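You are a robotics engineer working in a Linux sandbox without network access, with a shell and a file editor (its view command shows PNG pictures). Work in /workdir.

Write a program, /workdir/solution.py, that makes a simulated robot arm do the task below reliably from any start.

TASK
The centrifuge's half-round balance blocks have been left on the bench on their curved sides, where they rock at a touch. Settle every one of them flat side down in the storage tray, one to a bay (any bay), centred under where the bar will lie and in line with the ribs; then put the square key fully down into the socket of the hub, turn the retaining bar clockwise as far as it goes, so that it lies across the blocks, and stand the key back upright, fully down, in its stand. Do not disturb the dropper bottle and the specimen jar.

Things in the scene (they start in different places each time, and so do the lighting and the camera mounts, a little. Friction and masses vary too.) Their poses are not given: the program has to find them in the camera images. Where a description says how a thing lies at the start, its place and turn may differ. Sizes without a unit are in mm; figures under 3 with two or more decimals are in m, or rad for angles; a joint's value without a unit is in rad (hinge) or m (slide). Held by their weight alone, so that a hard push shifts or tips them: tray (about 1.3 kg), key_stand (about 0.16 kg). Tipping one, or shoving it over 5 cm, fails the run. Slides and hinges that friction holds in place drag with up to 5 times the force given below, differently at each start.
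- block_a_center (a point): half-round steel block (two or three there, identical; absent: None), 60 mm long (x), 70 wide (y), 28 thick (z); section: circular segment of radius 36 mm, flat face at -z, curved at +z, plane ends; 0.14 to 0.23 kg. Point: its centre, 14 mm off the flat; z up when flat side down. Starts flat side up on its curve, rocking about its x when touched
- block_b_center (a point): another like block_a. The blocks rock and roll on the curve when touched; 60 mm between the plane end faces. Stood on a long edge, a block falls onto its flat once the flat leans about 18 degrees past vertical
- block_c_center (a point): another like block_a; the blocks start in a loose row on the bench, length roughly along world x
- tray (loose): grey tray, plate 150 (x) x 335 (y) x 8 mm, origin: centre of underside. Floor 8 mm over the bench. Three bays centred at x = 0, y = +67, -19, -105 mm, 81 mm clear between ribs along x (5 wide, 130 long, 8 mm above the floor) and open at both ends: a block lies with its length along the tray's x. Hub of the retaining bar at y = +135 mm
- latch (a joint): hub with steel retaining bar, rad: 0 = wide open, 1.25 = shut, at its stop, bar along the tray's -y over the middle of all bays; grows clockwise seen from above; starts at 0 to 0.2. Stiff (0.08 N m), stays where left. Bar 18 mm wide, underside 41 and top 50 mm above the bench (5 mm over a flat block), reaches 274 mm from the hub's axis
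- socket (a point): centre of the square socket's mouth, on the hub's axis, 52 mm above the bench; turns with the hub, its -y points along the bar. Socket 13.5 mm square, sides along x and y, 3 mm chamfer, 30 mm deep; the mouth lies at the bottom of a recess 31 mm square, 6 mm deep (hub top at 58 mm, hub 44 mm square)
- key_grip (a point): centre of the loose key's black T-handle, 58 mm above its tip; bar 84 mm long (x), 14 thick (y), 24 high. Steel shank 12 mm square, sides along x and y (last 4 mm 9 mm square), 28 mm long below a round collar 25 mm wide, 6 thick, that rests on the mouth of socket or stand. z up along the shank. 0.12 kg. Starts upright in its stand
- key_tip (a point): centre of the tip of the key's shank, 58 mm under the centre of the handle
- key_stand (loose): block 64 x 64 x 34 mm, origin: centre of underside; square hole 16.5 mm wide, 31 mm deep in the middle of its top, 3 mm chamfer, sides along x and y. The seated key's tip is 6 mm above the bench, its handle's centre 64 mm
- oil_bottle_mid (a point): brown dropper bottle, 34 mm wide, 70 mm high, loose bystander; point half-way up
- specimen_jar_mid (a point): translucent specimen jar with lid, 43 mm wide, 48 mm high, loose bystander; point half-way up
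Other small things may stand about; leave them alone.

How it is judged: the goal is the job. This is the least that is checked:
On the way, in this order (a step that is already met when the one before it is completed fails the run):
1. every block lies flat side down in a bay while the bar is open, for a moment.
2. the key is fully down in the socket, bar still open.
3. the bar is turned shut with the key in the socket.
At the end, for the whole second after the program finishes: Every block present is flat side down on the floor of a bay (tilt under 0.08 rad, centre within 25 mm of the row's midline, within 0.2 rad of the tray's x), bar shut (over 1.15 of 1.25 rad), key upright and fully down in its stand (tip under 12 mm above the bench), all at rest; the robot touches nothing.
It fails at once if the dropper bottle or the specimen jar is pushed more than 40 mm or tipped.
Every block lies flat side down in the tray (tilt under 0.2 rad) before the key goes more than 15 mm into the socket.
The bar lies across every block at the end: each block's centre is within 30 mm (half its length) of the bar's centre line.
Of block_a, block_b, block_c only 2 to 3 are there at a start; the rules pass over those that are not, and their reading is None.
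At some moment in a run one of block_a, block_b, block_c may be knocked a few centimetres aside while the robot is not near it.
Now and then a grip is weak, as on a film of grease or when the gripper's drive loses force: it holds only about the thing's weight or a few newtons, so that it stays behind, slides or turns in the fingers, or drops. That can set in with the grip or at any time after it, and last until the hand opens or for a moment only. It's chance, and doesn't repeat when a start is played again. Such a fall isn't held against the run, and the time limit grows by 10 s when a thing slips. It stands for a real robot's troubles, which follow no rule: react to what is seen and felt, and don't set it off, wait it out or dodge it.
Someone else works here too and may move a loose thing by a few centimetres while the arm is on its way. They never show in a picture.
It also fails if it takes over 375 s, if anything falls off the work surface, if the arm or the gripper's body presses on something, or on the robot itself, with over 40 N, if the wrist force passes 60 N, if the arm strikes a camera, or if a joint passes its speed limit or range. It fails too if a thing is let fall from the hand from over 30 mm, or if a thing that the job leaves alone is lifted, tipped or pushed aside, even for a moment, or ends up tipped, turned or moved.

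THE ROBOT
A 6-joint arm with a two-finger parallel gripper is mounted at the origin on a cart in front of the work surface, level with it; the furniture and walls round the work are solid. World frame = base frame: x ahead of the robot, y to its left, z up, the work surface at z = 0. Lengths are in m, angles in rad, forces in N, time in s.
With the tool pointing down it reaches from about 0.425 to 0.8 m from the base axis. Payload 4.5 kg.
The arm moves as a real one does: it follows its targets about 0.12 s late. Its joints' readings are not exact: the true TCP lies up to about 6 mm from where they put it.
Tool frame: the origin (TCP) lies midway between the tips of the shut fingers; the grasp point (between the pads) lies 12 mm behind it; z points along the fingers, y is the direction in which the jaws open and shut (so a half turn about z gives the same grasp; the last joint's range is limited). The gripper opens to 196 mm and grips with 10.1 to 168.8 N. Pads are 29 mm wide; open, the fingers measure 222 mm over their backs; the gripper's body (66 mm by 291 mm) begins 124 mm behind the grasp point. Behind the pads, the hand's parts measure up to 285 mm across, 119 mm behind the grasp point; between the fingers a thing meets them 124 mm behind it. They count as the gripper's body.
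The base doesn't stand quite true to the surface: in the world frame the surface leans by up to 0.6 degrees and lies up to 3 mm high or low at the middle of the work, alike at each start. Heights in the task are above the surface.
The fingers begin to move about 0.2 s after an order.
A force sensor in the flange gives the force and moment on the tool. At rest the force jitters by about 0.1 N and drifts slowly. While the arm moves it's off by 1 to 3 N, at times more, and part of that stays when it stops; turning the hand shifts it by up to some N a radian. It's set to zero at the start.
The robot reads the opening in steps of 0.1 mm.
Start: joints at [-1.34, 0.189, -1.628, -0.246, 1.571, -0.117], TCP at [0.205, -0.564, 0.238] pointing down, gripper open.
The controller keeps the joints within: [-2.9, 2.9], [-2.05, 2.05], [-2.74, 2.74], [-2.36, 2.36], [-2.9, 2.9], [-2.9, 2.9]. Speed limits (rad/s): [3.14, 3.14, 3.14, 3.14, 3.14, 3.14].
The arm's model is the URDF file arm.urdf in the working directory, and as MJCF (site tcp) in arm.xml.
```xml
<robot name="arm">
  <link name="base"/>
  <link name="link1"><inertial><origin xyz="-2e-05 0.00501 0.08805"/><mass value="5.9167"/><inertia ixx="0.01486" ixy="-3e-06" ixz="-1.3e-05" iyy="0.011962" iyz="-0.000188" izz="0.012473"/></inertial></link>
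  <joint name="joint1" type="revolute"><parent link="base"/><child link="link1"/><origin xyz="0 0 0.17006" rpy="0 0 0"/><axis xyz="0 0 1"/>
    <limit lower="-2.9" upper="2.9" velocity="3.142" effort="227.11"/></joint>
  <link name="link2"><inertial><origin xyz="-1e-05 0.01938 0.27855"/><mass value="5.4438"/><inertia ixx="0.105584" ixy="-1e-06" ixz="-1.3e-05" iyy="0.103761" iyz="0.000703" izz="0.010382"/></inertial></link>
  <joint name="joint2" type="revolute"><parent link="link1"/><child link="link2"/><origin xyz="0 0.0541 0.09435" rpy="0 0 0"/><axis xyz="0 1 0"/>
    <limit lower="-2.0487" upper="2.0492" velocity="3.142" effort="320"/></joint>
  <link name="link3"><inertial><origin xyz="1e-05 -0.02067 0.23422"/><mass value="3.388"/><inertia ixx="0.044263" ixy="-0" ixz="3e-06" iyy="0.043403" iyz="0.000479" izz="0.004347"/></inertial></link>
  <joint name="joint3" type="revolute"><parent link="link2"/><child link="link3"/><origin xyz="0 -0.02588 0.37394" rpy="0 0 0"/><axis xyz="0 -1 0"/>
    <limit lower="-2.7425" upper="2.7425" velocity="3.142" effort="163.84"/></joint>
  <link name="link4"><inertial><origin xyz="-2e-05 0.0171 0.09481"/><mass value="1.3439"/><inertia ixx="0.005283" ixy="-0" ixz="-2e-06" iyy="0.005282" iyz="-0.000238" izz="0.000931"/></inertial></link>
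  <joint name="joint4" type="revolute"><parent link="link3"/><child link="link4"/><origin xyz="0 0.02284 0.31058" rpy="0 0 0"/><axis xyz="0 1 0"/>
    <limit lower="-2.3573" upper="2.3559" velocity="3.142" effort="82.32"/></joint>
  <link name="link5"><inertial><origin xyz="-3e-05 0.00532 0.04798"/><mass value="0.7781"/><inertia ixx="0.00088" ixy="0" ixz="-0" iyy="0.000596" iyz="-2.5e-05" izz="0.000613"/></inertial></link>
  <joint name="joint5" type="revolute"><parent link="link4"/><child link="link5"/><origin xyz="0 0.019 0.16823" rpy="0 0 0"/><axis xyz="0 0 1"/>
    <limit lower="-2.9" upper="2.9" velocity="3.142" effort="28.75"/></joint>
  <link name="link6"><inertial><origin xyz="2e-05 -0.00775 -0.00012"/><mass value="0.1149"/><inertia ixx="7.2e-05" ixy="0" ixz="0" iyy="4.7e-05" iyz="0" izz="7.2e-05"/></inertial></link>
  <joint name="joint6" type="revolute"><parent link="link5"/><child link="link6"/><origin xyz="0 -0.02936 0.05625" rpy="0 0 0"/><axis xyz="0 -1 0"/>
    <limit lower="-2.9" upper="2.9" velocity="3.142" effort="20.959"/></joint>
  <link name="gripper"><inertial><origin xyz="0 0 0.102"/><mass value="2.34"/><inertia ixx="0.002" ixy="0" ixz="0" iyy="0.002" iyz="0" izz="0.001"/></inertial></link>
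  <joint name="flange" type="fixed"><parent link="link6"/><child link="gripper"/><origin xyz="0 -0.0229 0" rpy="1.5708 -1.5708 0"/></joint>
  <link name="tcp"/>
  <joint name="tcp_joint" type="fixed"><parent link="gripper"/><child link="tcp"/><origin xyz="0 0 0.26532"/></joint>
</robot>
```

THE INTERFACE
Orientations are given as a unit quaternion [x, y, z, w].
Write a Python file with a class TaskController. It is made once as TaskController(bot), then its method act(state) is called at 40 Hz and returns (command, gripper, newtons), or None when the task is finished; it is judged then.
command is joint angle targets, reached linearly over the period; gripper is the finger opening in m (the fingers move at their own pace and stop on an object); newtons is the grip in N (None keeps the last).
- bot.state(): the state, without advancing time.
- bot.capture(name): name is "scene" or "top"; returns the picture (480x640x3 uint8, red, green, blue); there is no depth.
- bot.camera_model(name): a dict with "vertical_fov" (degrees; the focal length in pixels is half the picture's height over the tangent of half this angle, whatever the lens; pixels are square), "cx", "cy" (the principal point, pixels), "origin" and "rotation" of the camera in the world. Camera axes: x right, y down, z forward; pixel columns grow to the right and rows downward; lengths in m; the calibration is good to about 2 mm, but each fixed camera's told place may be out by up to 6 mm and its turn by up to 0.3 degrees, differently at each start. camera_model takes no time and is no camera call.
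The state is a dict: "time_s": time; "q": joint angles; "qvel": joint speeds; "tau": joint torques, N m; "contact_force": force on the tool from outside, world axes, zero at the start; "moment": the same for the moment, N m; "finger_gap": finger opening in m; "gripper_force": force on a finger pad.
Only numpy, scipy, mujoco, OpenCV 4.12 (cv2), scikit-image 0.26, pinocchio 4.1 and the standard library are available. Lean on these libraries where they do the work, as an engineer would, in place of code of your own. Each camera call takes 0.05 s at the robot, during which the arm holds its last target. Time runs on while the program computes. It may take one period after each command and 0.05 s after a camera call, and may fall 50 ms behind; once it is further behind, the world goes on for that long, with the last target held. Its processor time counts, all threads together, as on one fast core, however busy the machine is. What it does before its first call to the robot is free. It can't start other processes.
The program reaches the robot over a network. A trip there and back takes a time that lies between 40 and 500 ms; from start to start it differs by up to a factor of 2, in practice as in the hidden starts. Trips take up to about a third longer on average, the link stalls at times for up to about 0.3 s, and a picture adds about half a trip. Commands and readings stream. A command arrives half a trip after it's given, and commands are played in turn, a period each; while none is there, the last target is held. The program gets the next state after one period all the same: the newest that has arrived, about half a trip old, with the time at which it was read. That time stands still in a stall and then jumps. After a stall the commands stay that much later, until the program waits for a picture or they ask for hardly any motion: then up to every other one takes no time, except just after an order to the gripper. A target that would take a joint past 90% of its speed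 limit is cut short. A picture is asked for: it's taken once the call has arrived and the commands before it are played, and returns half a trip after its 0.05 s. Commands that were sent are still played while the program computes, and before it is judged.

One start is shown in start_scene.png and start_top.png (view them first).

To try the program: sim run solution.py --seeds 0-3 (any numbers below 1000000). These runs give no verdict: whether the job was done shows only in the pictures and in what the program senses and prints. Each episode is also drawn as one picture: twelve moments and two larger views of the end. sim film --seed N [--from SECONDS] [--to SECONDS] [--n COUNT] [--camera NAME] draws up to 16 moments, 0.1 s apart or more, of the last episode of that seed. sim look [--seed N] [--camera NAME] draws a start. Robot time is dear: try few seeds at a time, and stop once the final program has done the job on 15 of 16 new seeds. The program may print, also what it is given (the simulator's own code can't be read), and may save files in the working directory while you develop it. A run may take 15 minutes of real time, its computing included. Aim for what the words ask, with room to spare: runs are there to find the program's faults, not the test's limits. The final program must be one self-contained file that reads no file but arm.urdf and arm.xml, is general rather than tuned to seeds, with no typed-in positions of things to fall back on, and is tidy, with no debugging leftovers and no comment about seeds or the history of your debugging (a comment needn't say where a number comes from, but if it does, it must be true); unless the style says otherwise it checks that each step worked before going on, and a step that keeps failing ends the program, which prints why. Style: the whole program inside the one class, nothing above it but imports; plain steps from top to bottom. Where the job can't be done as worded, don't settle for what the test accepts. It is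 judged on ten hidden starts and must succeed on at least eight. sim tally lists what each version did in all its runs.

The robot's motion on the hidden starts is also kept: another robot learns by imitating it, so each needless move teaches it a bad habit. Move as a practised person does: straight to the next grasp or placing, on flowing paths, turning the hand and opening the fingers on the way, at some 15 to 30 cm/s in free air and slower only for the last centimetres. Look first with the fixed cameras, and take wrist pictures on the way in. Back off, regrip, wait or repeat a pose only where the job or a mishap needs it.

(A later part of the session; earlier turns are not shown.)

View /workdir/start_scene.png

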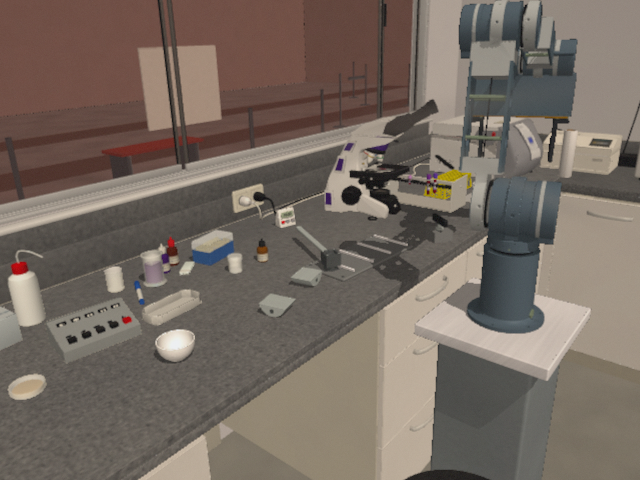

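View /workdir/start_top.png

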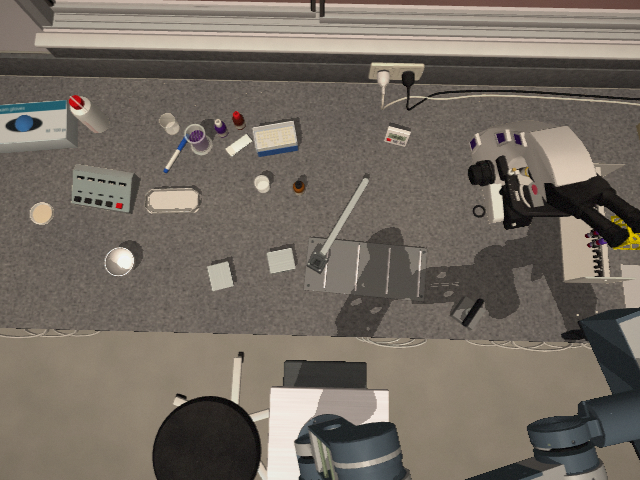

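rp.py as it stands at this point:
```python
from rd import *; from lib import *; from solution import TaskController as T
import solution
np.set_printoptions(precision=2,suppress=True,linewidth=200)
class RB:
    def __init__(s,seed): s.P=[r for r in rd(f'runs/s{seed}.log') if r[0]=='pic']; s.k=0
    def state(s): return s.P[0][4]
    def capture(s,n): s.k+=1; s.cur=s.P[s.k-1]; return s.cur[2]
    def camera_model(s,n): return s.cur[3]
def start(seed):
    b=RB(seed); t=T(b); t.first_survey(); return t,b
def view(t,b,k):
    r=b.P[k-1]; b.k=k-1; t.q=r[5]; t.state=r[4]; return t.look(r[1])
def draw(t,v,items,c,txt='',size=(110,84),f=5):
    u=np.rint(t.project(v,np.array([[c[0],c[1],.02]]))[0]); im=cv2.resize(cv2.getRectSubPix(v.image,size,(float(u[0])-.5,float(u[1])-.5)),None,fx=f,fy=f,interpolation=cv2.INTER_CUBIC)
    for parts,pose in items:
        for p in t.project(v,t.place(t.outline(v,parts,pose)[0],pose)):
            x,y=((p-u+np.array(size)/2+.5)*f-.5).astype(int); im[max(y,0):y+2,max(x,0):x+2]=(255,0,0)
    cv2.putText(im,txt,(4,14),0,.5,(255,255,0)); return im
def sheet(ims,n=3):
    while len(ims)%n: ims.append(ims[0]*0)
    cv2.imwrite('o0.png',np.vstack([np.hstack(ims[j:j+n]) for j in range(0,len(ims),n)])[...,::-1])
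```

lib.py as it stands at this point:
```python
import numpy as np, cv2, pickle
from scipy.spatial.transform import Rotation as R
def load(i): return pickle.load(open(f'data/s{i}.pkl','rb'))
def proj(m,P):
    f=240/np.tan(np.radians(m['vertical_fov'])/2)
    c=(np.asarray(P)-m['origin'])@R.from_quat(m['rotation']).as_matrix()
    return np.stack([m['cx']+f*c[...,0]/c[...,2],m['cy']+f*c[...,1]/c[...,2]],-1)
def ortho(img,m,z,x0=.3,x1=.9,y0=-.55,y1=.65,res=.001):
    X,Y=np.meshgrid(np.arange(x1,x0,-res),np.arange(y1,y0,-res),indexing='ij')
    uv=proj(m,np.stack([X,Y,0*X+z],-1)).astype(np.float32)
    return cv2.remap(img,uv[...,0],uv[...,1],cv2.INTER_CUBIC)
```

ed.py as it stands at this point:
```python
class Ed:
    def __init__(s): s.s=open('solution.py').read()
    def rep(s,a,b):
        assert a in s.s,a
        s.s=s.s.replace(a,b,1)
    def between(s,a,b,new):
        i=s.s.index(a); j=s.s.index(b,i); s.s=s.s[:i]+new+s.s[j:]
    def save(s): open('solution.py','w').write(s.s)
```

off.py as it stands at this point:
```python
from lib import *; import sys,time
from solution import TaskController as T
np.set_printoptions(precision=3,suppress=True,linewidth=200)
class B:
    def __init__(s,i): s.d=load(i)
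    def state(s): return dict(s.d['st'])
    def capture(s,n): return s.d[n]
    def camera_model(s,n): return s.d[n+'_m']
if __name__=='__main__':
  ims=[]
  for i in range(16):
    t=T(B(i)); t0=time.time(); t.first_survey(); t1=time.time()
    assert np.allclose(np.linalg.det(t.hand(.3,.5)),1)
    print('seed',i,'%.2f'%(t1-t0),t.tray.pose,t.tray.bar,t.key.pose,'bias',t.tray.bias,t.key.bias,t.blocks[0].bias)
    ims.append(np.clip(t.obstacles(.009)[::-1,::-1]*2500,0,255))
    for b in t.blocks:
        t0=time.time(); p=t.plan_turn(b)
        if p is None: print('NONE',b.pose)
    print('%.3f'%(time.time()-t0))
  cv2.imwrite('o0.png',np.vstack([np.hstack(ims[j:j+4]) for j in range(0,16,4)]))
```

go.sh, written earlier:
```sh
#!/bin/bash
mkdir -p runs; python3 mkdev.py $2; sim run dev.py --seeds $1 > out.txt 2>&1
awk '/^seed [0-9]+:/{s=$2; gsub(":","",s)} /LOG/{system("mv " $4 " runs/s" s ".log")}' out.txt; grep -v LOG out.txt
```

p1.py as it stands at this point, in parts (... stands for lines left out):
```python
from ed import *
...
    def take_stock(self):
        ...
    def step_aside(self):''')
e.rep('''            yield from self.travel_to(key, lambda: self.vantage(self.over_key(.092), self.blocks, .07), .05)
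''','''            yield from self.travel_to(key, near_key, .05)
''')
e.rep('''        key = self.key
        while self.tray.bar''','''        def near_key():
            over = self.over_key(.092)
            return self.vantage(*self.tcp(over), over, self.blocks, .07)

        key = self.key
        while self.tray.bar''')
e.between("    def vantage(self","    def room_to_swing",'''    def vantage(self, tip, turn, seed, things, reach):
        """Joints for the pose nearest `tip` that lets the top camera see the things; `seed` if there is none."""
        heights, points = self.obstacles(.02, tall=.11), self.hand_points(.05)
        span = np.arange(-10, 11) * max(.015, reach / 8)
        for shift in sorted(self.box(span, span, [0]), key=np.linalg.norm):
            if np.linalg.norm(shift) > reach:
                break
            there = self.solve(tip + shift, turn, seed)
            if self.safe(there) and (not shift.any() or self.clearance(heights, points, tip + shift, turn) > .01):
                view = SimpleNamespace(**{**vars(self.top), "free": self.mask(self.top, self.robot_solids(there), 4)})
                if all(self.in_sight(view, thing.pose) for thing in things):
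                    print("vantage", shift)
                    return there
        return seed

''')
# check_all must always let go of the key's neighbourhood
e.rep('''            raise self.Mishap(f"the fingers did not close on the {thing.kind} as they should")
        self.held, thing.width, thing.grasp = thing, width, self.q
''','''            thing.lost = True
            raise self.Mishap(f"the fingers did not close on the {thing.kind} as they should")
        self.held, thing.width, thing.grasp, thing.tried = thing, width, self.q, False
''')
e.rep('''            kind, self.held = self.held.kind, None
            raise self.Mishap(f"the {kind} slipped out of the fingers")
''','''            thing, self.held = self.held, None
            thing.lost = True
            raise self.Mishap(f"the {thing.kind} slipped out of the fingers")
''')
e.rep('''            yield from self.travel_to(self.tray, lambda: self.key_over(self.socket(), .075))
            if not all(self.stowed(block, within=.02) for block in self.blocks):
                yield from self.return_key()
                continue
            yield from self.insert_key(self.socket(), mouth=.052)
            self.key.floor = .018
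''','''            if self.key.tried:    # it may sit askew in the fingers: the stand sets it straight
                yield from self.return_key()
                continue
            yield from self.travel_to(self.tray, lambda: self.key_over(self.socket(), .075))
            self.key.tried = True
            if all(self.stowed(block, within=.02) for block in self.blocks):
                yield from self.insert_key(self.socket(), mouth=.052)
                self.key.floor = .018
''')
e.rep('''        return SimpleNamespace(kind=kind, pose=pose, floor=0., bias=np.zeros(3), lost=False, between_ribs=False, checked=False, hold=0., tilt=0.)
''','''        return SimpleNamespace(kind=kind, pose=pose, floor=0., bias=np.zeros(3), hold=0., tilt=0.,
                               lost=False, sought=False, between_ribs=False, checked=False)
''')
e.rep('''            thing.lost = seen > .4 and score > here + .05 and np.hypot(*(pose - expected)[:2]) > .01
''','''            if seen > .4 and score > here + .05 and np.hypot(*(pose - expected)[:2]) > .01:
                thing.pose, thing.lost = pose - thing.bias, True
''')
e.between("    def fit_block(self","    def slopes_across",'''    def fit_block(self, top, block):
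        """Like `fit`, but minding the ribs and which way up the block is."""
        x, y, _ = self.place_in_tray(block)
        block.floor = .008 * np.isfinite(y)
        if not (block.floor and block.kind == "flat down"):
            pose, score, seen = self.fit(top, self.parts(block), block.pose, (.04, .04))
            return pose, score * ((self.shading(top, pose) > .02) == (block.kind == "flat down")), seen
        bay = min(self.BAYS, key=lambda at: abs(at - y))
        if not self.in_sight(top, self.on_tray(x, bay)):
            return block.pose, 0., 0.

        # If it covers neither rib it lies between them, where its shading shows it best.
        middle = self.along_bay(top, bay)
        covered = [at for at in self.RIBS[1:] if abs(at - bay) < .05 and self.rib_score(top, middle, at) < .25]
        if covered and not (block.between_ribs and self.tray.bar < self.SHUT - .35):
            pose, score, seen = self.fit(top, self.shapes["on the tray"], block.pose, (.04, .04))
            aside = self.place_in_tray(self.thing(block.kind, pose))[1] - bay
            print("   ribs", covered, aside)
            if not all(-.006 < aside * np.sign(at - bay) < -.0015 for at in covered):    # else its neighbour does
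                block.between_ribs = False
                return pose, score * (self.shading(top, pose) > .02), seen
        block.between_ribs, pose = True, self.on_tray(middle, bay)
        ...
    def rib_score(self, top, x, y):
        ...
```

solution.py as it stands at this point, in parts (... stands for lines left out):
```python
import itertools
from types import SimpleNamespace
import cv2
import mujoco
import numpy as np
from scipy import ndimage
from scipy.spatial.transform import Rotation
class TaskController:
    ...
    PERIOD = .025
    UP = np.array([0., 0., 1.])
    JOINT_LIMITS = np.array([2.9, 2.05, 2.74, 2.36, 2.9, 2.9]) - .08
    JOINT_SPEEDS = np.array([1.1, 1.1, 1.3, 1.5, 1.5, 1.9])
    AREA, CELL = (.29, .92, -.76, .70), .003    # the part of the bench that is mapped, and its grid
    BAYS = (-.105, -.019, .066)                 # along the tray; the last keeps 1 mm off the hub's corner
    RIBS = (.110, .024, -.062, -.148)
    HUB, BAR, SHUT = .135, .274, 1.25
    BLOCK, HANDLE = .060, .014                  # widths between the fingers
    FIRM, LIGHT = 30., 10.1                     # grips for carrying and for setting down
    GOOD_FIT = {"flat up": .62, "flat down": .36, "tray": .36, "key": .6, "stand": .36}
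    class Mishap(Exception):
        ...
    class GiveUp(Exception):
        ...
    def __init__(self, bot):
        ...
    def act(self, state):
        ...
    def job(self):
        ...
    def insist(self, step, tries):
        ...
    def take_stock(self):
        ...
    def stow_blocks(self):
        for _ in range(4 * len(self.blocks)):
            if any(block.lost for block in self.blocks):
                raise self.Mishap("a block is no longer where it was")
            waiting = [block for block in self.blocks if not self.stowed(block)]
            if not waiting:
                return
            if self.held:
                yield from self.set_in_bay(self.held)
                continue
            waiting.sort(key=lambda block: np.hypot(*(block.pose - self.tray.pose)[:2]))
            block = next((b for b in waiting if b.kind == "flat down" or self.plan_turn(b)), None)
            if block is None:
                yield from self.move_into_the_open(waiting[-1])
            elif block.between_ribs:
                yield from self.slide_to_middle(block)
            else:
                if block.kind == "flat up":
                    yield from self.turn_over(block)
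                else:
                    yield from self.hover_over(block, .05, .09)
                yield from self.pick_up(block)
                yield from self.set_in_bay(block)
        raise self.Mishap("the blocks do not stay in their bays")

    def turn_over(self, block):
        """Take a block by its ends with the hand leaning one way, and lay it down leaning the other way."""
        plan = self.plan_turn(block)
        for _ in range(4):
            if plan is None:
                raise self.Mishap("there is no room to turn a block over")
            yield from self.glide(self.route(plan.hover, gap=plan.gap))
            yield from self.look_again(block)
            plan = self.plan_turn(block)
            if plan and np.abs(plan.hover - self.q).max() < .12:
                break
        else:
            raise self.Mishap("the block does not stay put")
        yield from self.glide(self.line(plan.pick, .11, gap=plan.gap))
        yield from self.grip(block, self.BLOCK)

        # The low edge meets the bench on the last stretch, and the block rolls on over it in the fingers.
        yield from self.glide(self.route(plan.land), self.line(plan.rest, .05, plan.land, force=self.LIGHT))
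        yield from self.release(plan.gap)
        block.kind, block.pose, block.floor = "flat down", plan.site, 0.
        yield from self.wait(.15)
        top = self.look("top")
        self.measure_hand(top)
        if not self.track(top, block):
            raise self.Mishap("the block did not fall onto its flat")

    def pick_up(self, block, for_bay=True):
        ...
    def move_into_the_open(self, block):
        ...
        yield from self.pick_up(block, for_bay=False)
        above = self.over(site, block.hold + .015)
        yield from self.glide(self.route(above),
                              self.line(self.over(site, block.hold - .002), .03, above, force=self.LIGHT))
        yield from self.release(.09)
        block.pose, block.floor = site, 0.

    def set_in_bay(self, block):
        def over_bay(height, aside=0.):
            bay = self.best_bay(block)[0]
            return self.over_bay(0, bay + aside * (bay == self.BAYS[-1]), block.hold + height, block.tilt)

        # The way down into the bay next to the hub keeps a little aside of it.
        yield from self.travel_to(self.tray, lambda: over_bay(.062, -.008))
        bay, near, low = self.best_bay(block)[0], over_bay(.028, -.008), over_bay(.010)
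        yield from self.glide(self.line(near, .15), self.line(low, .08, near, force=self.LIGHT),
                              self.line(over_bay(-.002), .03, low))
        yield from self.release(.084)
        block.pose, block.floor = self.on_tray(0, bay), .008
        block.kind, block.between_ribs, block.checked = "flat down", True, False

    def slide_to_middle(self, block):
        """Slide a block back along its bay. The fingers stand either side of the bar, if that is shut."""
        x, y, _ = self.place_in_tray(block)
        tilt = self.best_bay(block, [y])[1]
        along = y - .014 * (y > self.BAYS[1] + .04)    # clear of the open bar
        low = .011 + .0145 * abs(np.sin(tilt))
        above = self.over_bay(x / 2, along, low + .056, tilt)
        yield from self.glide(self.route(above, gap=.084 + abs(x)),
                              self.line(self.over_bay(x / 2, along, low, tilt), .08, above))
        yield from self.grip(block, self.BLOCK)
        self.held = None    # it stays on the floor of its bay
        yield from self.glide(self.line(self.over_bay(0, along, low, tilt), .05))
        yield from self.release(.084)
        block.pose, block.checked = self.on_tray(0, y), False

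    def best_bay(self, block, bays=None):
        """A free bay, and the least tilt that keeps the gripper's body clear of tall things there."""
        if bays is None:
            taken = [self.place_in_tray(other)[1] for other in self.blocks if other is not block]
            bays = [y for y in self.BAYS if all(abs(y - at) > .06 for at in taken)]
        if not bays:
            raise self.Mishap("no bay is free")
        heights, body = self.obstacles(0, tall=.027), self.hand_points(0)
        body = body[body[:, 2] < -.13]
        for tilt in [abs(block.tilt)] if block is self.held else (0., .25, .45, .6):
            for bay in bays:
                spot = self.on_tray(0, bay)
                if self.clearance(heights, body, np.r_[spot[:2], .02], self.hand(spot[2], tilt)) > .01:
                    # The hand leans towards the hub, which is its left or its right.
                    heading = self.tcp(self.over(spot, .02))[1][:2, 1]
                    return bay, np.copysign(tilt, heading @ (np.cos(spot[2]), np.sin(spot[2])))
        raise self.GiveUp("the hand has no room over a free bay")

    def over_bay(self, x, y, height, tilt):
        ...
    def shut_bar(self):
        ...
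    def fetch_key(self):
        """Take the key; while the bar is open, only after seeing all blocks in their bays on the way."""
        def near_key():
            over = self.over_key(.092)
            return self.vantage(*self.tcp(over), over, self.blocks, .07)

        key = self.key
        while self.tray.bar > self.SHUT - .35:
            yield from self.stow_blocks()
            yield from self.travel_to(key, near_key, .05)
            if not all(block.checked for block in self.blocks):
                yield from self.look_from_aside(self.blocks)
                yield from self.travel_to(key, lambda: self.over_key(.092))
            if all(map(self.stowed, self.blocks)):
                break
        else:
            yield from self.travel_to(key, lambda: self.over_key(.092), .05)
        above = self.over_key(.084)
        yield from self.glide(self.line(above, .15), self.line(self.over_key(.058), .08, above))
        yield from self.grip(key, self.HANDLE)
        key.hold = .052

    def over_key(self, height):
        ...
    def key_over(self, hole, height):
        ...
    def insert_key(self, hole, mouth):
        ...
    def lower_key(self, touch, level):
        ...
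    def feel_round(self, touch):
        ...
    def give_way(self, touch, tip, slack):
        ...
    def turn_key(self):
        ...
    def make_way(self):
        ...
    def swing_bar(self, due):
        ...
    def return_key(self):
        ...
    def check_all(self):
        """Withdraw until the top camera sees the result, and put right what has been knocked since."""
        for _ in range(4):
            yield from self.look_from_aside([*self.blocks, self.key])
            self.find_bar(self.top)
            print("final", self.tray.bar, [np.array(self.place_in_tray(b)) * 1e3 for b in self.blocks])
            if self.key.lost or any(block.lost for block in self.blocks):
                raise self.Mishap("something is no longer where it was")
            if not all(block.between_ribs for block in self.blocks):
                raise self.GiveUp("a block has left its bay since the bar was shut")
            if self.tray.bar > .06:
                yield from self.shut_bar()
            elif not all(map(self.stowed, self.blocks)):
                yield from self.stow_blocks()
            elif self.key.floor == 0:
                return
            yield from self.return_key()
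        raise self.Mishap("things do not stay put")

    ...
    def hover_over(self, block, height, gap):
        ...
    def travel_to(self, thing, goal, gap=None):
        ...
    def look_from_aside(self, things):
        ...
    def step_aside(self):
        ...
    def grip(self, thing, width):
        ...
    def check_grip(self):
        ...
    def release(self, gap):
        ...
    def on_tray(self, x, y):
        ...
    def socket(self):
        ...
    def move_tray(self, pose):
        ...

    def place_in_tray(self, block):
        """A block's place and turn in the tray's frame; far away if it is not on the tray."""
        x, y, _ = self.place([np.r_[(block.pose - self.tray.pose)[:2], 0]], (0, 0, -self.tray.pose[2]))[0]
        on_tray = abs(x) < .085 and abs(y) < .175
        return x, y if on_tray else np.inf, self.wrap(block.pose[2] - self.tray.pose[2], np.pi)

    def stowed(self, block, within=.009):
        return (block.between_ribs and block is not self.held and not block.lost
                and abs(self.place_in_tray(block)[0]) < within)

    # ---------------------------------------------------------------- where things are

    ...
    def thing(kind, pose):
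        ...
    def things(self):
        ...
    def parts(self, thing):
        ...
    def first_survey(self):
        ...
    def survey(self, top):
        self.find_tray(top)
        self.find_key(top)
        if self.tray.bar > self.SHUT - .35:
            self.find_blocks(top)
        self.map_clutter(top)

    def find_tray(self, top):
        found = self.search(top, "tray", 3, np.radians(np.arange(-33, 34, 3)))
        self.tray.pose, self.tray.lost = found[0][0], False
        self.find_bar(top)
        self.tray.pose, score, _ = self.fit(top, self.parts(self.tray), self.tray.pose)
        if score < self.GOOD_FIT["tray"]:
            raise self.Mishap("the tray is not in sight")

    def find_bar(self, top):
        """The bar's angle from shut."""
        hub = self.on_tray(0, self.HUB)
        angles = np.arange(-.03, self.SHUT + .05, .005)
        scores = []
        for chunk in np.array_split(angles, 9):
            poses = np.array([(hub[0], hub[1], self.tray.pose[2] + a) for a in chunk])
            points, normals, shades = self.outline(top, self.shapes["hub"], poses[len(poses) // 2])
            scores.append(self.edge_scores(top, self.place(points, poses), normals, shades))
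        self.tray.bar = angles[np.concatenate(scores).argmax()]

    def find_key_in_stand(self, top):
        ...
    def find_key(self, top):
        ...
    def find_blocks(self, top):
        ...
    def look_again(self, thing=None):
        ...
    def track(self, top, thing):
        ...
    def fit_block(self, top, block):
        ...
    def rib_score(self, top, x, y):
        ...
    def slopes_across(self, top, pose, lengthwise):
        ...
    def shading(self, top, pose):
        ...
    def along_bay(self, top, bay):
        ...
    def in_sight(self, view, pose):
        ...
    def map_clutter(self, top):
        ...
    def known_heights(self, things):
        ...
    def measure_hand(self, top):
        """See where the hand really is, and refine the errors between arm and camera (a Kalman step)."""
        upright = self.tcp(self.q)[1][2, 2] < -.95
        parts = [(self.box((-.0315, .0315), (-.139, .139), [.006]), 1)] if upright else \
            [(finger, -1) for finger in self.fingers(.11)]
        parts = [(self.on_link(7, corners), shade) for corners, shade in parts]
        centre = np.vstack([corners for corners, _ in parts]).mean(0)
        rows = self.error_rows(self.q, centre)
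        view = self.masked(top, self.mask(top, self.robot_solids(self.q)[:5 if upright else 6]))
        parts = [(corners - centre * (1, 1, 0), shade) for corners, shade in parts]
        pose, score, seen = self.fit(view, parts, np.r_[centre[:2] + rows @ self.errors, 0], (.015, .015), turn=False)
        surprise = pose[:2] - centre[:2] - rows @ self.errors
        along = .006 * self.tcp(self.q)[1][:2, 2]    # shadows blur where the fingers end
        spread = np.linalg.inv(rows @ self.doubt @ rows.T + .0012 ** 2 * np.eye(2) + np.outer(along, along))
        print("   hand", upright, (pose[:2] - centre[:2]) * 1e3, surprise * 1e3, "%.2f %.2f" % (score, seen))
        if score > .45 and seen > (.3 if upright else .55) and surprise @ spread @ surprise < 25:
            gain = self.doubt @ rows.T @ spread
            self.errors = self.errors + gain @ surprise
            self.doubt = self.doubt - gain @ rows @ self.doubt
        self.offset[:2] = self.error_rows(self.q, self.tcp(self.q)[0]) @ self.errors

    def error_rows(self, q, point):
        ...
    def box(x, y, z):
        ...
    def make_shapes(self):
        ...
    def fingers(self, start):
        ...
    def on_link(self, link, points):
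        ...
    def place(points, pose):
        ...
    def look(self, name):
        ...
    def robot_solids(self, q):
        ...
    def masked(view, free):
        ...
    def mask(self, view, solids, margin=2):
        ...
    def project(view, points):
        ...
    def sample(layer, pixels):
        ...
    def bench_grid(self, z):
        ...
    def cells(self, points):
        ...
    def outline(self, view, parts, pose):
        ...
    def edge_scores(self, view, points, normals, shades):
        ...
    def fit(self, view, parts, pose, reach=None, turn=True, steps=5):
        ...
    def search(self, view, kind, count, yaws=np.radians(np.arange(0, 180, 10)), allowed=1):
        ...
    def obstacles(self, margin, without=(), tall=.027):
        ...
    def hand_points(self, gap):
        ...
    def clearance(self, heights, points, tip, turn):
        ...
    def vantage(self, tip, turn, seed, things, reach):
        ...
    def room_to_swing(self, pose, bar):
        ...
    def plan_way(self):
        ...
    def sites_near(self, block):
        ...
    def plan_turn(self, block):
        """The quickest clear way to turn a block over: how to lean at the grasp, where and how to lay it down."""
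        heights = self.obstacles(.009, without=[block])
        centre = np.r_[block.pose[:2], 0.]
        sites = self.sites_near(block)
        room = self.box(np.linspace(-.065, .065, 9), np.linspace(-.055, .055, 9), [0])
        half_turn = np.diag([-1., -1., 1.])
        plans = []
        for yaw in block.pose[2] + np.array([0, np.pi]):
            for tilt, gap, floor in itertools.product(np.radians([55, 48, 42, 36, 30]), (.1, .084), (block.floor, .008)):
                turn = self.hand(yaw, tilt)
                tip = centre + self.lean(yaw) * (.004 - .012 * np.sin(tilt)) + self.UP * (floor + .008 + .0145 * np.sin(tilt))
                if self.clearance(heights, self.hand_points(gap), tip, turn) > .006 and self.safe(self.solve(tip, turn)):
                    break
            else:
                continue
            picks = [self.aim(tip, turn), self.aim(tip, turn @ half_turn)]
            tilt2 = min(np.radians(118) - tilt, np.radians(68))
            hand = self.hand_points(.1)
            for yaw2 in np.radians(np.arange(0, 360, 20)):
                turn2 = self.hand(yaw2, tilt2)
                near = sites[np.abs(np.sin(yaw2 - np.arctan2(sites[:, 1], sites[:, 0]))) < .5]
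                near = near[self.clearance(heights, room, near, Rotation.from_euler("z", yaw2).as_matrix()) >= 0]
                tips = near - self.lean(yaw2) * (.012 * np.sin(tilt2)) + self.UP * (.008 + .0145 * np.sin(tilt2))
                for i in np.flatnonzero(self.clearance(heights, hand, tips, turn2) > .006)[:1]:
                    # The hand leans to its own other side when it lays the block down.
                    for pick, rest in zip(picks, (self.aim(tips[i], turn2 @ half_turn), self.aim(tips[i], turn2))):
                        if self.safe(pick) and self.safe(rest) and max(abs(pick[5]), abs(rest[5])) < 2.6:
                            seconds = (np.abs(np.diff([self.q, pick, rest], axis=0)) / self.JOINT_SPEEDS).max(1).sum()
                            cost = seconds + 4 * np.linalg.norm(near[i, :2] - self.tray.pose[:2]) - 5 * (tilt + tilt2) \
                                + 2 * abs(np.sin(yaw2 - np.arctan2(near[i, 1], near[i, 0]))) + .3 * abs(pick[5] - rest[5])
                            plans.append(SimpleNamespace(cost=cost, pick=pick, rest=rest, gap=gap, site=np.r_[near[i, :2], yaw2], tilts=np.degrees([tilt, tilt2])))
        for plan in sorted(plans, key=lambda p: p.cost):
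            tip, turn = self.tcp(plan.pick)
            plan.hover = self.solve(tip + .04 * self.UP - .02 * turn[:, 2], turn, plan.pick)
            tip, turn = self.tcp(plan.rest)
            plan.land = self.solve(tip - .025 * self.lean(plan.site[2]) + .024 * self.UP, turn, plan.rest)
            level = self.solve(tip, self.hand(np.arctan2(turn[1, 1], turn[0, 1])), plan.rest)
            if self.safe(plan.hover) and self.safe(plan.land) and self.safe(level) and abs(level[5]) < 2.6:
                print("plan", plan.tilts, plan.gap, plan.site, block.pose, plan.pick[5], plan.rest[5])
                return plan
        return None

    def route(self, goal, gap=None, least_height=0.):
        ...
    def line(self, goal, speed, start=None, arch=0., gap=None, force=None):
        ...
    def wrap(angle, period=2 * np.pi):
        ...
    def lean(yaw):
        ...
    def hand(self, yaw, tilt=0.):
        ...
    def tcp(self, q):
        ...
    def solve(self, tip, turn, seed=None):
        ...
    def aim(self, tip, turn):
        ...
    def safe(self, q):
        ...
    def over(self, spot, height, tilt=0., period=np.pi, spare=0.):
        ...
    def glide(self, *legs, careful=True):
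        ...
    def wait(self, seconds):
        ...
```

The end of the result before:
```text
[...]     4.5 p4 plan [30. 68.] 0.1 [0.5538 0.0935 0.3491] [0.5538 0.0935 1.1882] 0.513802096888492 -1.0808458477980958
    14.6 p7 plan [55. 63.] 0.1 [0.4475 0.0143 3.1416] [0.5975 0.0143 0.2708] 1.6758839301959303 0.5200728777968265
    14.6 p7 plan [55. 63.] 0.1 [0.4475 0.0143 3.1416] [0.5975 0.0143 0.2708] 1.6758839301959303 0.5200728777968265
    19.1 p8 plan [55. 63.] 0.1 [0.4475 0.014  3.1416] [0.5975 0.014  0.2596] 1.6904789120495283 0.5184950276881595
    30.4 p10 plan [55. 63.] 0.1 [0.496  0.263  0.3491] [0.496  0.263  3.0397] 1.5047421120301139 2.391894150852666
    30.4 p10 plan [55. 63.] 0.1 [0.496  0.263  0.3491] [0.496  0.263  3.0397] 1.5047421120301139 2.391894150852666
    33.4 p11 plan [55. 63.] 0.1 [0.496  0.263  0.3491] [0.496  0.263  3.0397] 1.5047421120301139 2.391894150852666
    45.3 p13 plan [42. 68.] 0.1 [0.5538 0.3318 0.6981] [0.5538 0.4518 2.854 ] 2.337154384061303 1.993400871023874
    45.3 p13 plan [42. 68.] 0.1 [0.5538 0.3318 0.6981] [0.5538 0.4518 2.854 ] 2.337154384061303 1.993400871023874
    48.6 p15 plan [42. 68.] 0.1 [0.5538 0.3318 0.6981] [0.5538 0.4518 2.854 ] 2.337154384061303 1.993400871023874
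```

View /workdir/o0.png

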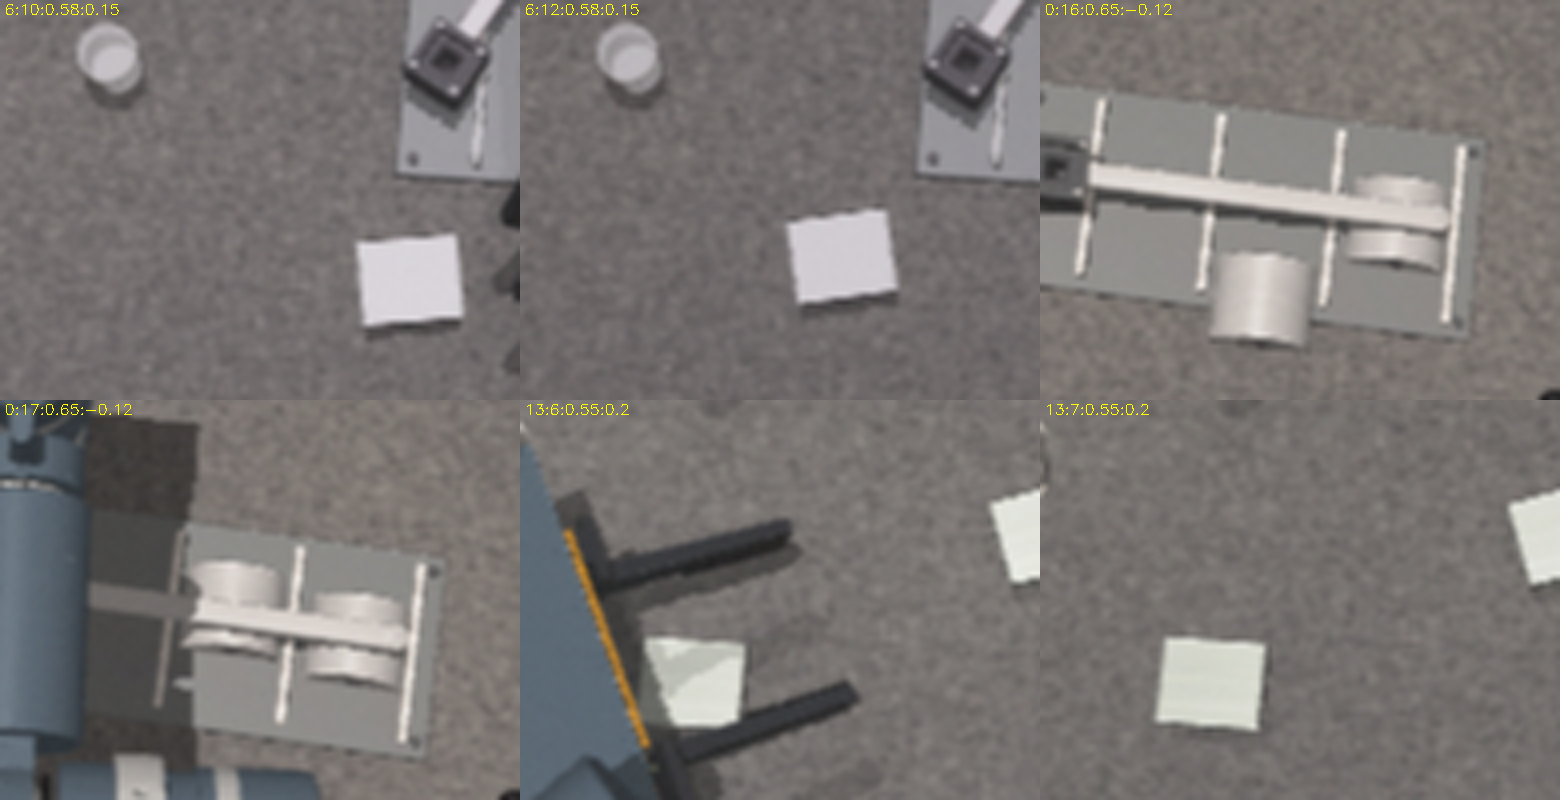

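```bash
cd /workdir && cat > t7.py <<'E'
from rp import *
import builtins
from types import SimpleNamespace
P=builtins.print; solution.print=lambda *a:None
for seed in (0,2,3,4,5,6,9,13):
    t,b=start(seed)
    for k in range(len(b.P)-3,len(b.P)+1):
        if b.P[k-1][1]!='top': continue
        top=view(t,b,k)
        t.find_tray(top)
        if t.tray.bar>.1: continue
        bar=t.place(t.parts(t.tray)[-1][0],t.tray.pose)
        v=t.masked(top,top.free*t.mask(top,[bar],1))
        for bay in t.BAYS:
            p=t.on_tray(0,bay)
            if not t.in_sight(top,p): continue
            m=t.along_bay(top,bay); p=t.on_tray(m,bay)
            if t.shading(top,p)<.025: continue
            q,sc,seen=t.fit(v,t.shapes['on the tray'],p,(.012,.035)); x,y,a=t.place_in_tray(SimpleNamespace(pose=q))
            P(seed,k,bay,'%.0f'%(m*1e3),np.array([t.rib_score(top,m,at) for at in t.RIBS[1:] if abs(at-bay)<.05]),np.array([t.rib_score(v,m,at) for at in t.RIBS[1:] if abs(at-bay)<.05]),'%5.1f %5.1f %5.2f (%.2f %.2f)'%(x*1e3,(y-bay)*1e3,a,sc,seen))
E
python3 t7.py; grep -h "ribs" out.txt | head -20
```

```text
0 16 -0.105 1 [0.42 0.6 ] [0.   0.59]  -0.1  -5.6 -0.01 (0.49 0.78)
0 16 -0.019 -63 [0.29 0.39] [0.29 0.39] -67.6  -5.7  0.01 (0.33 1.00)
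0 17 -0.105 3 [0.43 0.61] [0. 0.]   2.6  -6.6 -0.02 (0.51 0.75)
0 17 -0.019 14 [0.4  0.41] [0. 0.]  12.9  -5.1 -0.01 (0.49 0.74)
0 18 -0.105 1 [0.43 0.6 ] [0.   0.58]   0.3  -6.3 -0.02 (0.50 0.78)
0 18 -0.019 0 [0.38 0.42] [0. 0.]  -0.4  -5.0 -0.01 (0.46 0.77)
2 14 0.066 -14 [0.46] [0.66] -14.2   4.7 -0.01 (0.60 0.56)
2 16 -0.019 -22 [0.51 0.5 ] [0.62 0.63] -21.8   3.0 -0.06 (0.60 0.61)
2 16 0.066 0 [0.44] [0.]  -1.0  -1.7 -0.02 (0.48 0.75)
2 17 0.066 -2 [0.4] [0.]  -4.0   4.9 -0.02 (0.59 0.78)
Traceback (most recent call last):
  File "/workdir/t7.py", line 10, in <module>
    t.find_tray(top)
    ~~~~~~~~~~~^^^^^
  File "/workdir/solution.py", line 549, in find_tray
    raise self.Mishap("the tray is not in sight")
solution.TaskController.Mishap: the tray is not in sight
```

```bash
cd /workdir && python3 - <<'E'
s=open('t7.py').read()
s=s.replace("        t.find_tray(top)\n","        try: t.find_tray(top)\n        except Exception as e: P(seed,k,e); continue\n")
s=s.replace("np.array([t.rib_score(v,m,at) for at in t.RIBS[1:] if abs(at-bay)<.05]),","")
s=s.replace("(0,2,3,4","(3,4")
open('t7.py','w').write(s)
E
python3 t7.py; python3 -c "
from lib import *; print(load(0)['top_m'])"
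```

```text
3 12 the tray is not in sight
3 13 the tray is not in sight
3 15 -0.105 1 [0.32 0.45]   0.5  -3.0  0.06 (0.48 0.79)
3 15 -0.019 0 [0.29 0.31]  -0.5   5.5  0.02 (0.47 0.77)
4 14 the tray is not in sight
4 15 -0.105 2 [0.45 0.53]   0.9   1.8  0.03 (0.52 0.78)
4 15 -0.019 3 [0.42 0.45]   2.4   2.1 -0.02 (0.53 0.76)
4 17 -0.105 2 [0.45 0.52]   0.9   2.3  0.03 (0.53 0.77)
4 17 -0.019 3 [0.43 0.44]   1.3   2.7  0.01 (0.54 0.77)
4 17 0.066 3 [0.43]   1.4   3.5  0.00 (0.55 0.76)
5 13 -0.019 0 [0.41 0.58]  -0.9  -3.6 -0.06 (0.54 0.79)
5 13 0.066 3 [0.43]   1.6   4.8  0.01 (0.46 0.77)
5 15 -0.105 0 [0.37 0.45]  -0.6  -4.6 -0.01 (0.58 0.76)
5 15 -0.019 15 [0.34 0.35]  12.9  -4.2 -0.01 (0.56 0.77)
5 16 -0.105 -2 [0.37 0.45]  -2.1  -4.8 -0.01 (0.58 0.75)
5 16 -0.019 0 [0.35 0.37]   0.1  -4.7 -0.01 (0.58 0.77)
6 21 -0.105 1 [0.36 0.46]   0.2  -3.2  0.02 (0.49 0.81)
6 21 -0.019 2 [0.37 0.36]   1.5   0.5  0.02 (0.49 0.78)
9 26 0.066 1 [0.34]  -1.6   0.3  0.09 (0.45 0.75)
9 28 -0.105 0 [0.39 0.43]  -0.6  -4.3  0.01 (0.51 0.76)
9 28 -0.019 -1 [0.36 0.4 ]  -2.1  -4.2  0.01 (0.51 0.77)
9 28 0.066 2 [0.34]  -0.9  -0.1  0.09 (0.45 0.77)
13 22 -0.105 2 [0.4  0.53]  -0.6   3.8  0.01 (0.48 0.75)
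13 22 -0.019 2 [0.39 0.4 ]   2.0   4.0 -0.03 (0.48 0.78)
13 22 0.066 1 [0.39]   0.5  -3.3 -0.01 (0.47 0.76)
13 24 -0.105 2 [0.4  0.53]  -0.7   2.3  0.02 (0.48 0.75)
13 24 -0.019 2 [0.38 0.4 ]   2.0   4.0 -0.03 (0.47 0.78)
13 24 0.066 1 [0.39]   0.5  -3.3 -0.01 (0.47 0.76)
{'vertical_fov': 52.260778744002934, 'cx': 316.29675353028694, 'cy': 236.50768465831277, 'origin': array([0.30960883, 0.05124958, 1.35952187]), 'rotation': array([ 0.70467255, -0.70288558,  0.06829047, -0.06873761])}
```

```bash
cd /workdir && cat > p1.py <<'E'
from ed import *
e=Ed()
e.rep("            elif block.between_ribs:\n","            elif self.slidable(block):\n")
e.between("    def set_in_bay(self","    def best_bay(",'''    def set_in_bay(self, block):
        """Set a block down in a free bay: in the middle, or at the near end if the bar is already shut."""
        def over_bay(height, aside=0.):
            bay = self.best_bay(block)[0]
            return self.over_bay(x, bay + aside * (bay == self.BAYS[-1]), block.hold + height, block.tilt)

        x = 0. if self.bar_is_open() else np.copysign(.066, self.place_in_tray(block)[0])
        # The way down into the bay next to the hub keeps a little aside of it.
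        yield from self.travel_to(self.tray, lambda: over_bay(.062, -.008))
        bay, near, low = self.best_bay(block)[0], over_bay(.028, -.008), over_bay(.010)
        yield from self.glide(self.line(near, .15), self.line(low, .08, near, force=self.LIGHT),
                              self.line(over_bay(-.002), .03, low))
        yield from self.release(.072 if x else .084)
        block.pose, block.floor = self.on_tray(x, bay), .008
        block.kind, block.between_ribs, block.checked = "flat down", True, False

    def slide_to_middle(self, block):
        """Slide a knocked block back to the middle of its bay, with a finger on either side of the bar's line."""
        def over_bay(x, y, height=0.):
            clear_of_hub = bay - .014 * (bay == self.BAYS[-1])
            return self.over_bay(x, clear_of_hub + y, .011 + .0145 * abs(np.sin(tilt)) + height, tilt)

        x, y, _ = self.place_in_tray(block)
        bay = self.nearest_bay(y)
        tilt = self.best_bay(block, [bay])[1]
        near = np.clip(x / 2, -.012, .012)    # where the fingers can shut without touching the bar
        far = np.clip(near, x - .055, x + .055)
        above, down = over_bay(far, y - bay, .056), over_bay(far, y - bay)
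        yield from self.glide(self.route(above, gap=.084 + 2 * abs(x - far)), self.line(down, .08, above),
                              self.line(over_bay(near, y - bay), .05, down))
        yield from self.grip(block, self.BLOCK)
        self.held = None    # it stays on the floor of its bay
        yield from self.glide(self.line(over_bay(0, 0), .05))
        yield from self.release(.084)
        block.pose, block.between_ribs, block.checked = self.on_tray(0, bay), True, False

''')
e.rep('''    def stowed(self, block, within=.009):''','''    def nearest_bay(self, y):
        return min(self.BAYS, key=lambda bay: abs(bay - y))

    def bar_is_open(self):
        return self.tray.bar > self.SHUT - .35

    def slidable(self, block):
        """Whether a block lies on its flat, about in line with a bay of its own."""
        _, y, yaw = self.place_in_tray(block)
        bay = self.nearest_bay(y)
        alone = all(abs(self.place_in_tray(other)[1] - bay) > .043 for other in self.blocks if other is not block)
        return block.kind == "flat down" and abs(y - bay) < .03 and abs(yaw) < .3 and alone

    def stowed(self, block, within=.009):''')
e.rep("        while self.tray.bar > self.SHUT - .35:\n","        while self.bar_is_open():\n")
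e.rep('''        if self.tray.bar > self.SHUT - .35:
            self.find_blocks(top)
''','''        self.find_blocks(top)
''')
e.rep('''            if not all(block.between_ribs for block in self.blocks):
                raise self.GiveUp("a block has left its bay since the bar was shut")
''','')
e.rep("        bay = min(self.BAYS, key=lambda at: abs(at - y))\n","        bay = self.nearest_bay(y)\n")
e.rep("self.rib_score(top, middle, at) < .25]","self.rib_score(top, middle, at) < .2]")
e.rep('''        if covered and not (block.between_ribs and self.tray.bar < self.SHUT - .35):
            pose, score, seen = self.fit(top, self.shapes["on the tray"], block.pose, (.04, .04))
''','''        if covered:
            bar = self.place(self.parts(self.tray)[-1][0], self.tray.pose)
            view = self.masked(top, top.free * self.mask(top, [bar], 1))
            pose, score, _ = self.fit(view, self.shapes["on the tray"], self.on_tray(middle, y), (.015, .04))
''')
e.rep("return pose, score * (self.shading(top, pose) > .02), seen\n        block.between","return pose, score * (self.shading(top, pose) > .02), 1.\n        block.between")
e.between("    def find_tray(self","    def find_bar(",'''    def find_tray(self, top):
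        """The ribs repeat, so the hub and its bar decide between the matches."""
        matches = []
        for self.tray.pose, _, _ in self.search(top, "tray", 3, np.radians(np.arange(-33, 34, 3)))[:2]:
            self.find_bar(top)
            matches.append((*self.fit(top, self.parts(self.tray), self.tray.pose)[:2], self.tray.bar))
        self.tray.pose, score, self.tray.bar = max(matches, key=lambda match: match[1])
        self.tray.lost = score < self.GOOD_FIT["tray"]
        if self.tray.lost:
            raise self.Mishap("the tray is not in sight")

''')
e.rep("np.radians([55, 48, 42, 36, 30])","np.radians([55, 48, 42, 36])")
e.rep("self.held, thing.width, thing.grasp, thing.tried = thing, width, self.q, False","self.held, thing.width, thing.grasp = thing, width, self.q\n        thing.tried = thing.sought = False")
e.rep('''        if not self.track(top, block):
            raise''','''        if not self.track(top, block):
            block.sought = True
            raise''')
e.rep("(-.139, .139), [.006]), 1)]","(-.139, .139), [.009]), 1)]")
e.save()
E
python3 p1.py; python3 off.py | grep -E "seed|NONE" | cut -c1-90;  ./go.sh 7,8,10 | grep -vE "route|shading|plan|track (flat|key|stand|tray)|hand"
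```

```text
seed 0 0.71 [ 0.661 -0.093 -0.194] 1.0800000000000003 [ 0.469 -0.284  0.139] bias [-0.018 
seed 1 0.69 [ 0.64  -0.087  0.176] 1.1900000000000002 [ 0.497 -0.209  2.751] bias [-0.    
NONE [0.538 0.242 1.565]
seed 2 0.68 [ 0.528 -0.29  -0.167] 1.1300000000000001 [ 0.365 -0.342  2.49 ] bias [-0.021 
seed 3 0.69 [ 0.587 -0.125  0.031] 1.2400000000000002 [ 0.422 -0.269  0.141] bias [ 0.015 
seed 4 0.71 [ 0.611 -0.183 -0.168] 1.12 [ 0.43  -0.068  0.279] bias [ 0.015 -0.006  0.004]
seed 5 0.70 [ 0.611 -0.17  -0.086] 1.2350000000000003 [ 0.439 -0.284  2.875] bias [ 0.021 
seed 6 0.70 [ 0.675 -0.115 -0.049] 1.0550000000000002 [ 0.462 -0.103  0.384] bias [ 0.017 
NONE [0.55  0.077 1.475]
seed 7 0.72 [ 0.608 -0.165 -0.108] 1.1900000000000002 [ 0.442 -0.215  0.482] bias [-0.011 
seed 8 0.70 [ 0.505 -0.222  0.113] 1.0800000000000003 [ 0.343 -0.294  2.461] bias [ 0.016 
seed 9 0.71 [ 0.683 -0.174  0.111] 1.1050000000000002 [ 0.434 -0.146  2.716] bias [-0.012 
seed 10 0.70 [ 0.618 -0.198 -0.141] 1.1450000000000002 [ 0.48  -0.148 -0.018] bias [ 0.002
seed 11 0.68 [ 0.481 -0.301 -0.186] 1.2200000000000002 [ 0.334 -0.402  0.355] bias [0.003 
seed 12 0.67 [ 0.585 -0.087 -0.131] 1.1800000000000002 [ 0.349 -0.269  0.18 ] bias [ 0.009
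seed 13 0.71 [ 0.62  -0.167 -0.097] 1.2350000000000003 [ 0.386 -0.174  0.425] bias [ 0.003
NONE [0.553 0.094 1.183]
seed 14 0.68 [ 0.495 -0.271  0.143] 1.1300000000000001 [ 0.474 -0.029  0.529] bias [-0.   
seed 15 0.66 [ 0.609 -0.167 -0.177] 1.1300000000000001 [ 0.452 -0.196  2.677] bias [-0.012
seed 7: ran (63.94 s, 0.86 s of it while the program computed)
  peaks (forces smoothed over 0.04 s; joint_speed as a share of its limit): {'wrist_N': 25.02, 'joint_speed': 0.59}; upsets: ['block_b knocked at 32.9 s']
  printed:
    19.2 p7 scene flat up [-0.25  0.75  0.  ] 0.69 0.69 0.90
    31.3 p9 vantage [-0.015 -0.015  0.   ]
    32.9 p11 scene key [ 0.1264 -1.6656 23.4856] 0.76 0.76 1.00
    36.5 p11 vantage [-0.015 -0.015  0.   ]
    38.1 p13 scene key [ 0.25  -1.25  29.357] 0.77 0.77 0.96
    41.8 p15 scene tray [-3.6834  2.7863 -3.8534] 0.42 0.42 0.92
    44.6 p15 depth 3.1 [ 0.182   0.0191 -6.0743] [-2.8141  0.9285  4.9962]
    47.4 p15 dropped [-2.4474 -1.0566 -6.8193] [2.1473 2.824  1.2087]
    49.6 p15 depth 26.9 [ -1.7091  -0.6273 -29.9148] [-1.031   0.5019  6.3938]
    53.5 p15 turned 1.4400906786007979 due 1.1900000000000002 drag 0.20742529230178594 0.4001838115058283 0.013936 True
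    55.7 p17 scene stand [-4.3376  7.2682 33.1456] 0.42 0.42 0.69
    60.4 p17 depth 29.6 [  0.5188  -0.4165 -32.6228] [-1.7468  1.4534  6.4091]
    61.2 p17 vantage [-0.075  -0.0375  0.    ]
    62.2 p18 final 6.938893903907228e-18 [array([  3., -19.,   0.]), array([   0., -105.,    0.])]
    62.2 p18 Done: the blocks are under the bar and the key is in its stand.
seed 8: ran (70.73 s, 1.35 s of it while the program computed)
  peaks (forces smoothed over 0.04 s; joint_speed as a share of its limit): {'wrist_N': 28.56, 'joint_speed': 0.6}; upsets: ['tray was moved 16 mm at 3.8 s', 'block_b knocked at 16.1 s']
  printed:
    20.5 p6 stow_blocks: the flat up is no longer where it was
    20.5 p6 vantage [0.     0.0375 0.    ]
    24.5 p8 key found [ 0.3425 -0.2942  2.4611] 0.8334465267337534 0.0
    39.8 p11 vantage [-0.045 -0.015  0.   ]
    41.7 p13 scene key [  2.8206  -1.9012 -46.9711] 0.77 0.77 0.97
    46.0 p15 scene tray [-1.5622  2.9013 -5.0935] 0.40 0.40 0.84
    48.3 p15 depth -0.9 [ 0.4498 -0.1227 -2.1401] [-1.2475  0.3689  4.4611]
    50.2 p15 dropped [-1.348   1.64   -2.8974] [-0.0931 -0.3949  0.972 ]
    51.4 p15 depth 3.0 [-0.7154  1.4218 -6.0365] [-1.1503  0.0609  4.5018]
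    54.2 p15 dropped [-3.1299  0.1386 -7.0122] [ 1.1388 -0.4352  0.3673]
    56.6 p15 depth 27.0 [ -1.8964  -0.2943 -29.9524] [-3.7344  0.3407 10.4052]
    60.0 p15 turned 1.376840757020388 due 1.0850000000000002 drag 0.5205140020858467 0.6763640041894774 0.013936 True
    62.2 p17 scene stand [ 5.269  -7.5504 88.3883] 0.48 0.49 0.58
    67.4 p17 depth 31.6 [  0.3629  -0.3964 -34.5653] [-1.4125  1.0395  6.7467]
    68.1 p17 vantage [-0.0375 -0.0375  0.    ]
    68.9 p18 final 6.938893903907228e-18 [array([   0., -105.,    0.]), array([  0., -19.,   0.])]
    68.9 p18 Done: the blocks are under the bar and the key is in its stand.
seed 10: ran (92.84 s, 2.17 s of it while the program computed)
  peaks (forces smoothed over 0.04 s; joint_speed as a share of its limit): {'wrist_N': 59.53, 'joint_speed': 0.6}; upsets: ['block_b knocked at 16.8 s']
  printed:
    10.1 p4 stow_blocks: the block did not fall onto its flat
    14.8 p5 key found [ 0.4795 -0.1479 -0.0124] 0.7683785861483077 0.0
    14.8 p5    ribs [0.024, -0.062] inf
    20.7 p6 stow_blocks: the fingers did not close on the flat down as they should
    20.7 p6 vantage [-0.0375  0.1125  0.    ]
    25.3 p7 key found [ 0.4795 -0.1479 -0.0124] 0.7688933567309307 0.0
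    25.3 p7    ribs [0.024, -0.062] inf
    25.3 p7    ribs [0.024] inf
    64.9 p15 vantage [-0.045  0.015  0.   ]
    66.5 p17 scene key [ 1.7766 -2.4082 35.2284] 0.75 0.75 0.71
    70.9 p19 scene tray [-2.493   1.6006  5.9175] 0.34 0.34 0.89
    73.7 p19 depth 3.5 [ 0.3976 -0.0822 -6.5158] [-0.8984  0.6428  4.4469]
    76.4 p19 dropped [-0.1322 -2.226  -7.4762] [ 1.2179 -0.1838  1.2973]
    78.5 p19 depth 27.4 [  0.5046  -2.3257 -30.3902] [-0.6645  1.1653  7.9825]
    82.3 p19 turned 1.4627994760758236 due 1.1450000000000002 drag 0.3667186158248109 0.5458091280949351 0.013936 True
    84.2 p21 scene stand [ 1.3809 -3.7715  5.5243] 0.41 0.41 0.71
    87.1 p21 depth 5.2 [ 0.3634 -0.2421 -8.1585] [-0.8269 -0.1002  4.6769]
    87.4 p21 dropped [  0.7431  -0.5311 -10.3829] [ 0.0801 -0.2937  3.9417]
    89.1 p21 depth 28.8 [  1.3686  -0.8207 -31.8021] [-1.3616  0.6763  7.1407]
    89.8 p21 vantage [-0.0375  0.15    0.    ]
    91.1 p22 final 6.938893903907228e-18 [array([  1., -19.,   0.]), array([ 2., 66.,  0.]), array([   0., -105.,    0.])]
    91.1 p22 Done: the blocks are under the bar and the key is in its stand.
seed 7 drawn, picture: /workdir/pics/film_60_7.png
seed 8 drawn, picture: /workdir/pics/film_60_8.png
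seed 10 drawn, picture: /workdir/pics/film_60_10.png
3 run
[ WARN:0@12.654] global loadsave.cpp:1063 imwrite_ Unsupported depth image for selected encoder is fallbacked to CV_8U.
```

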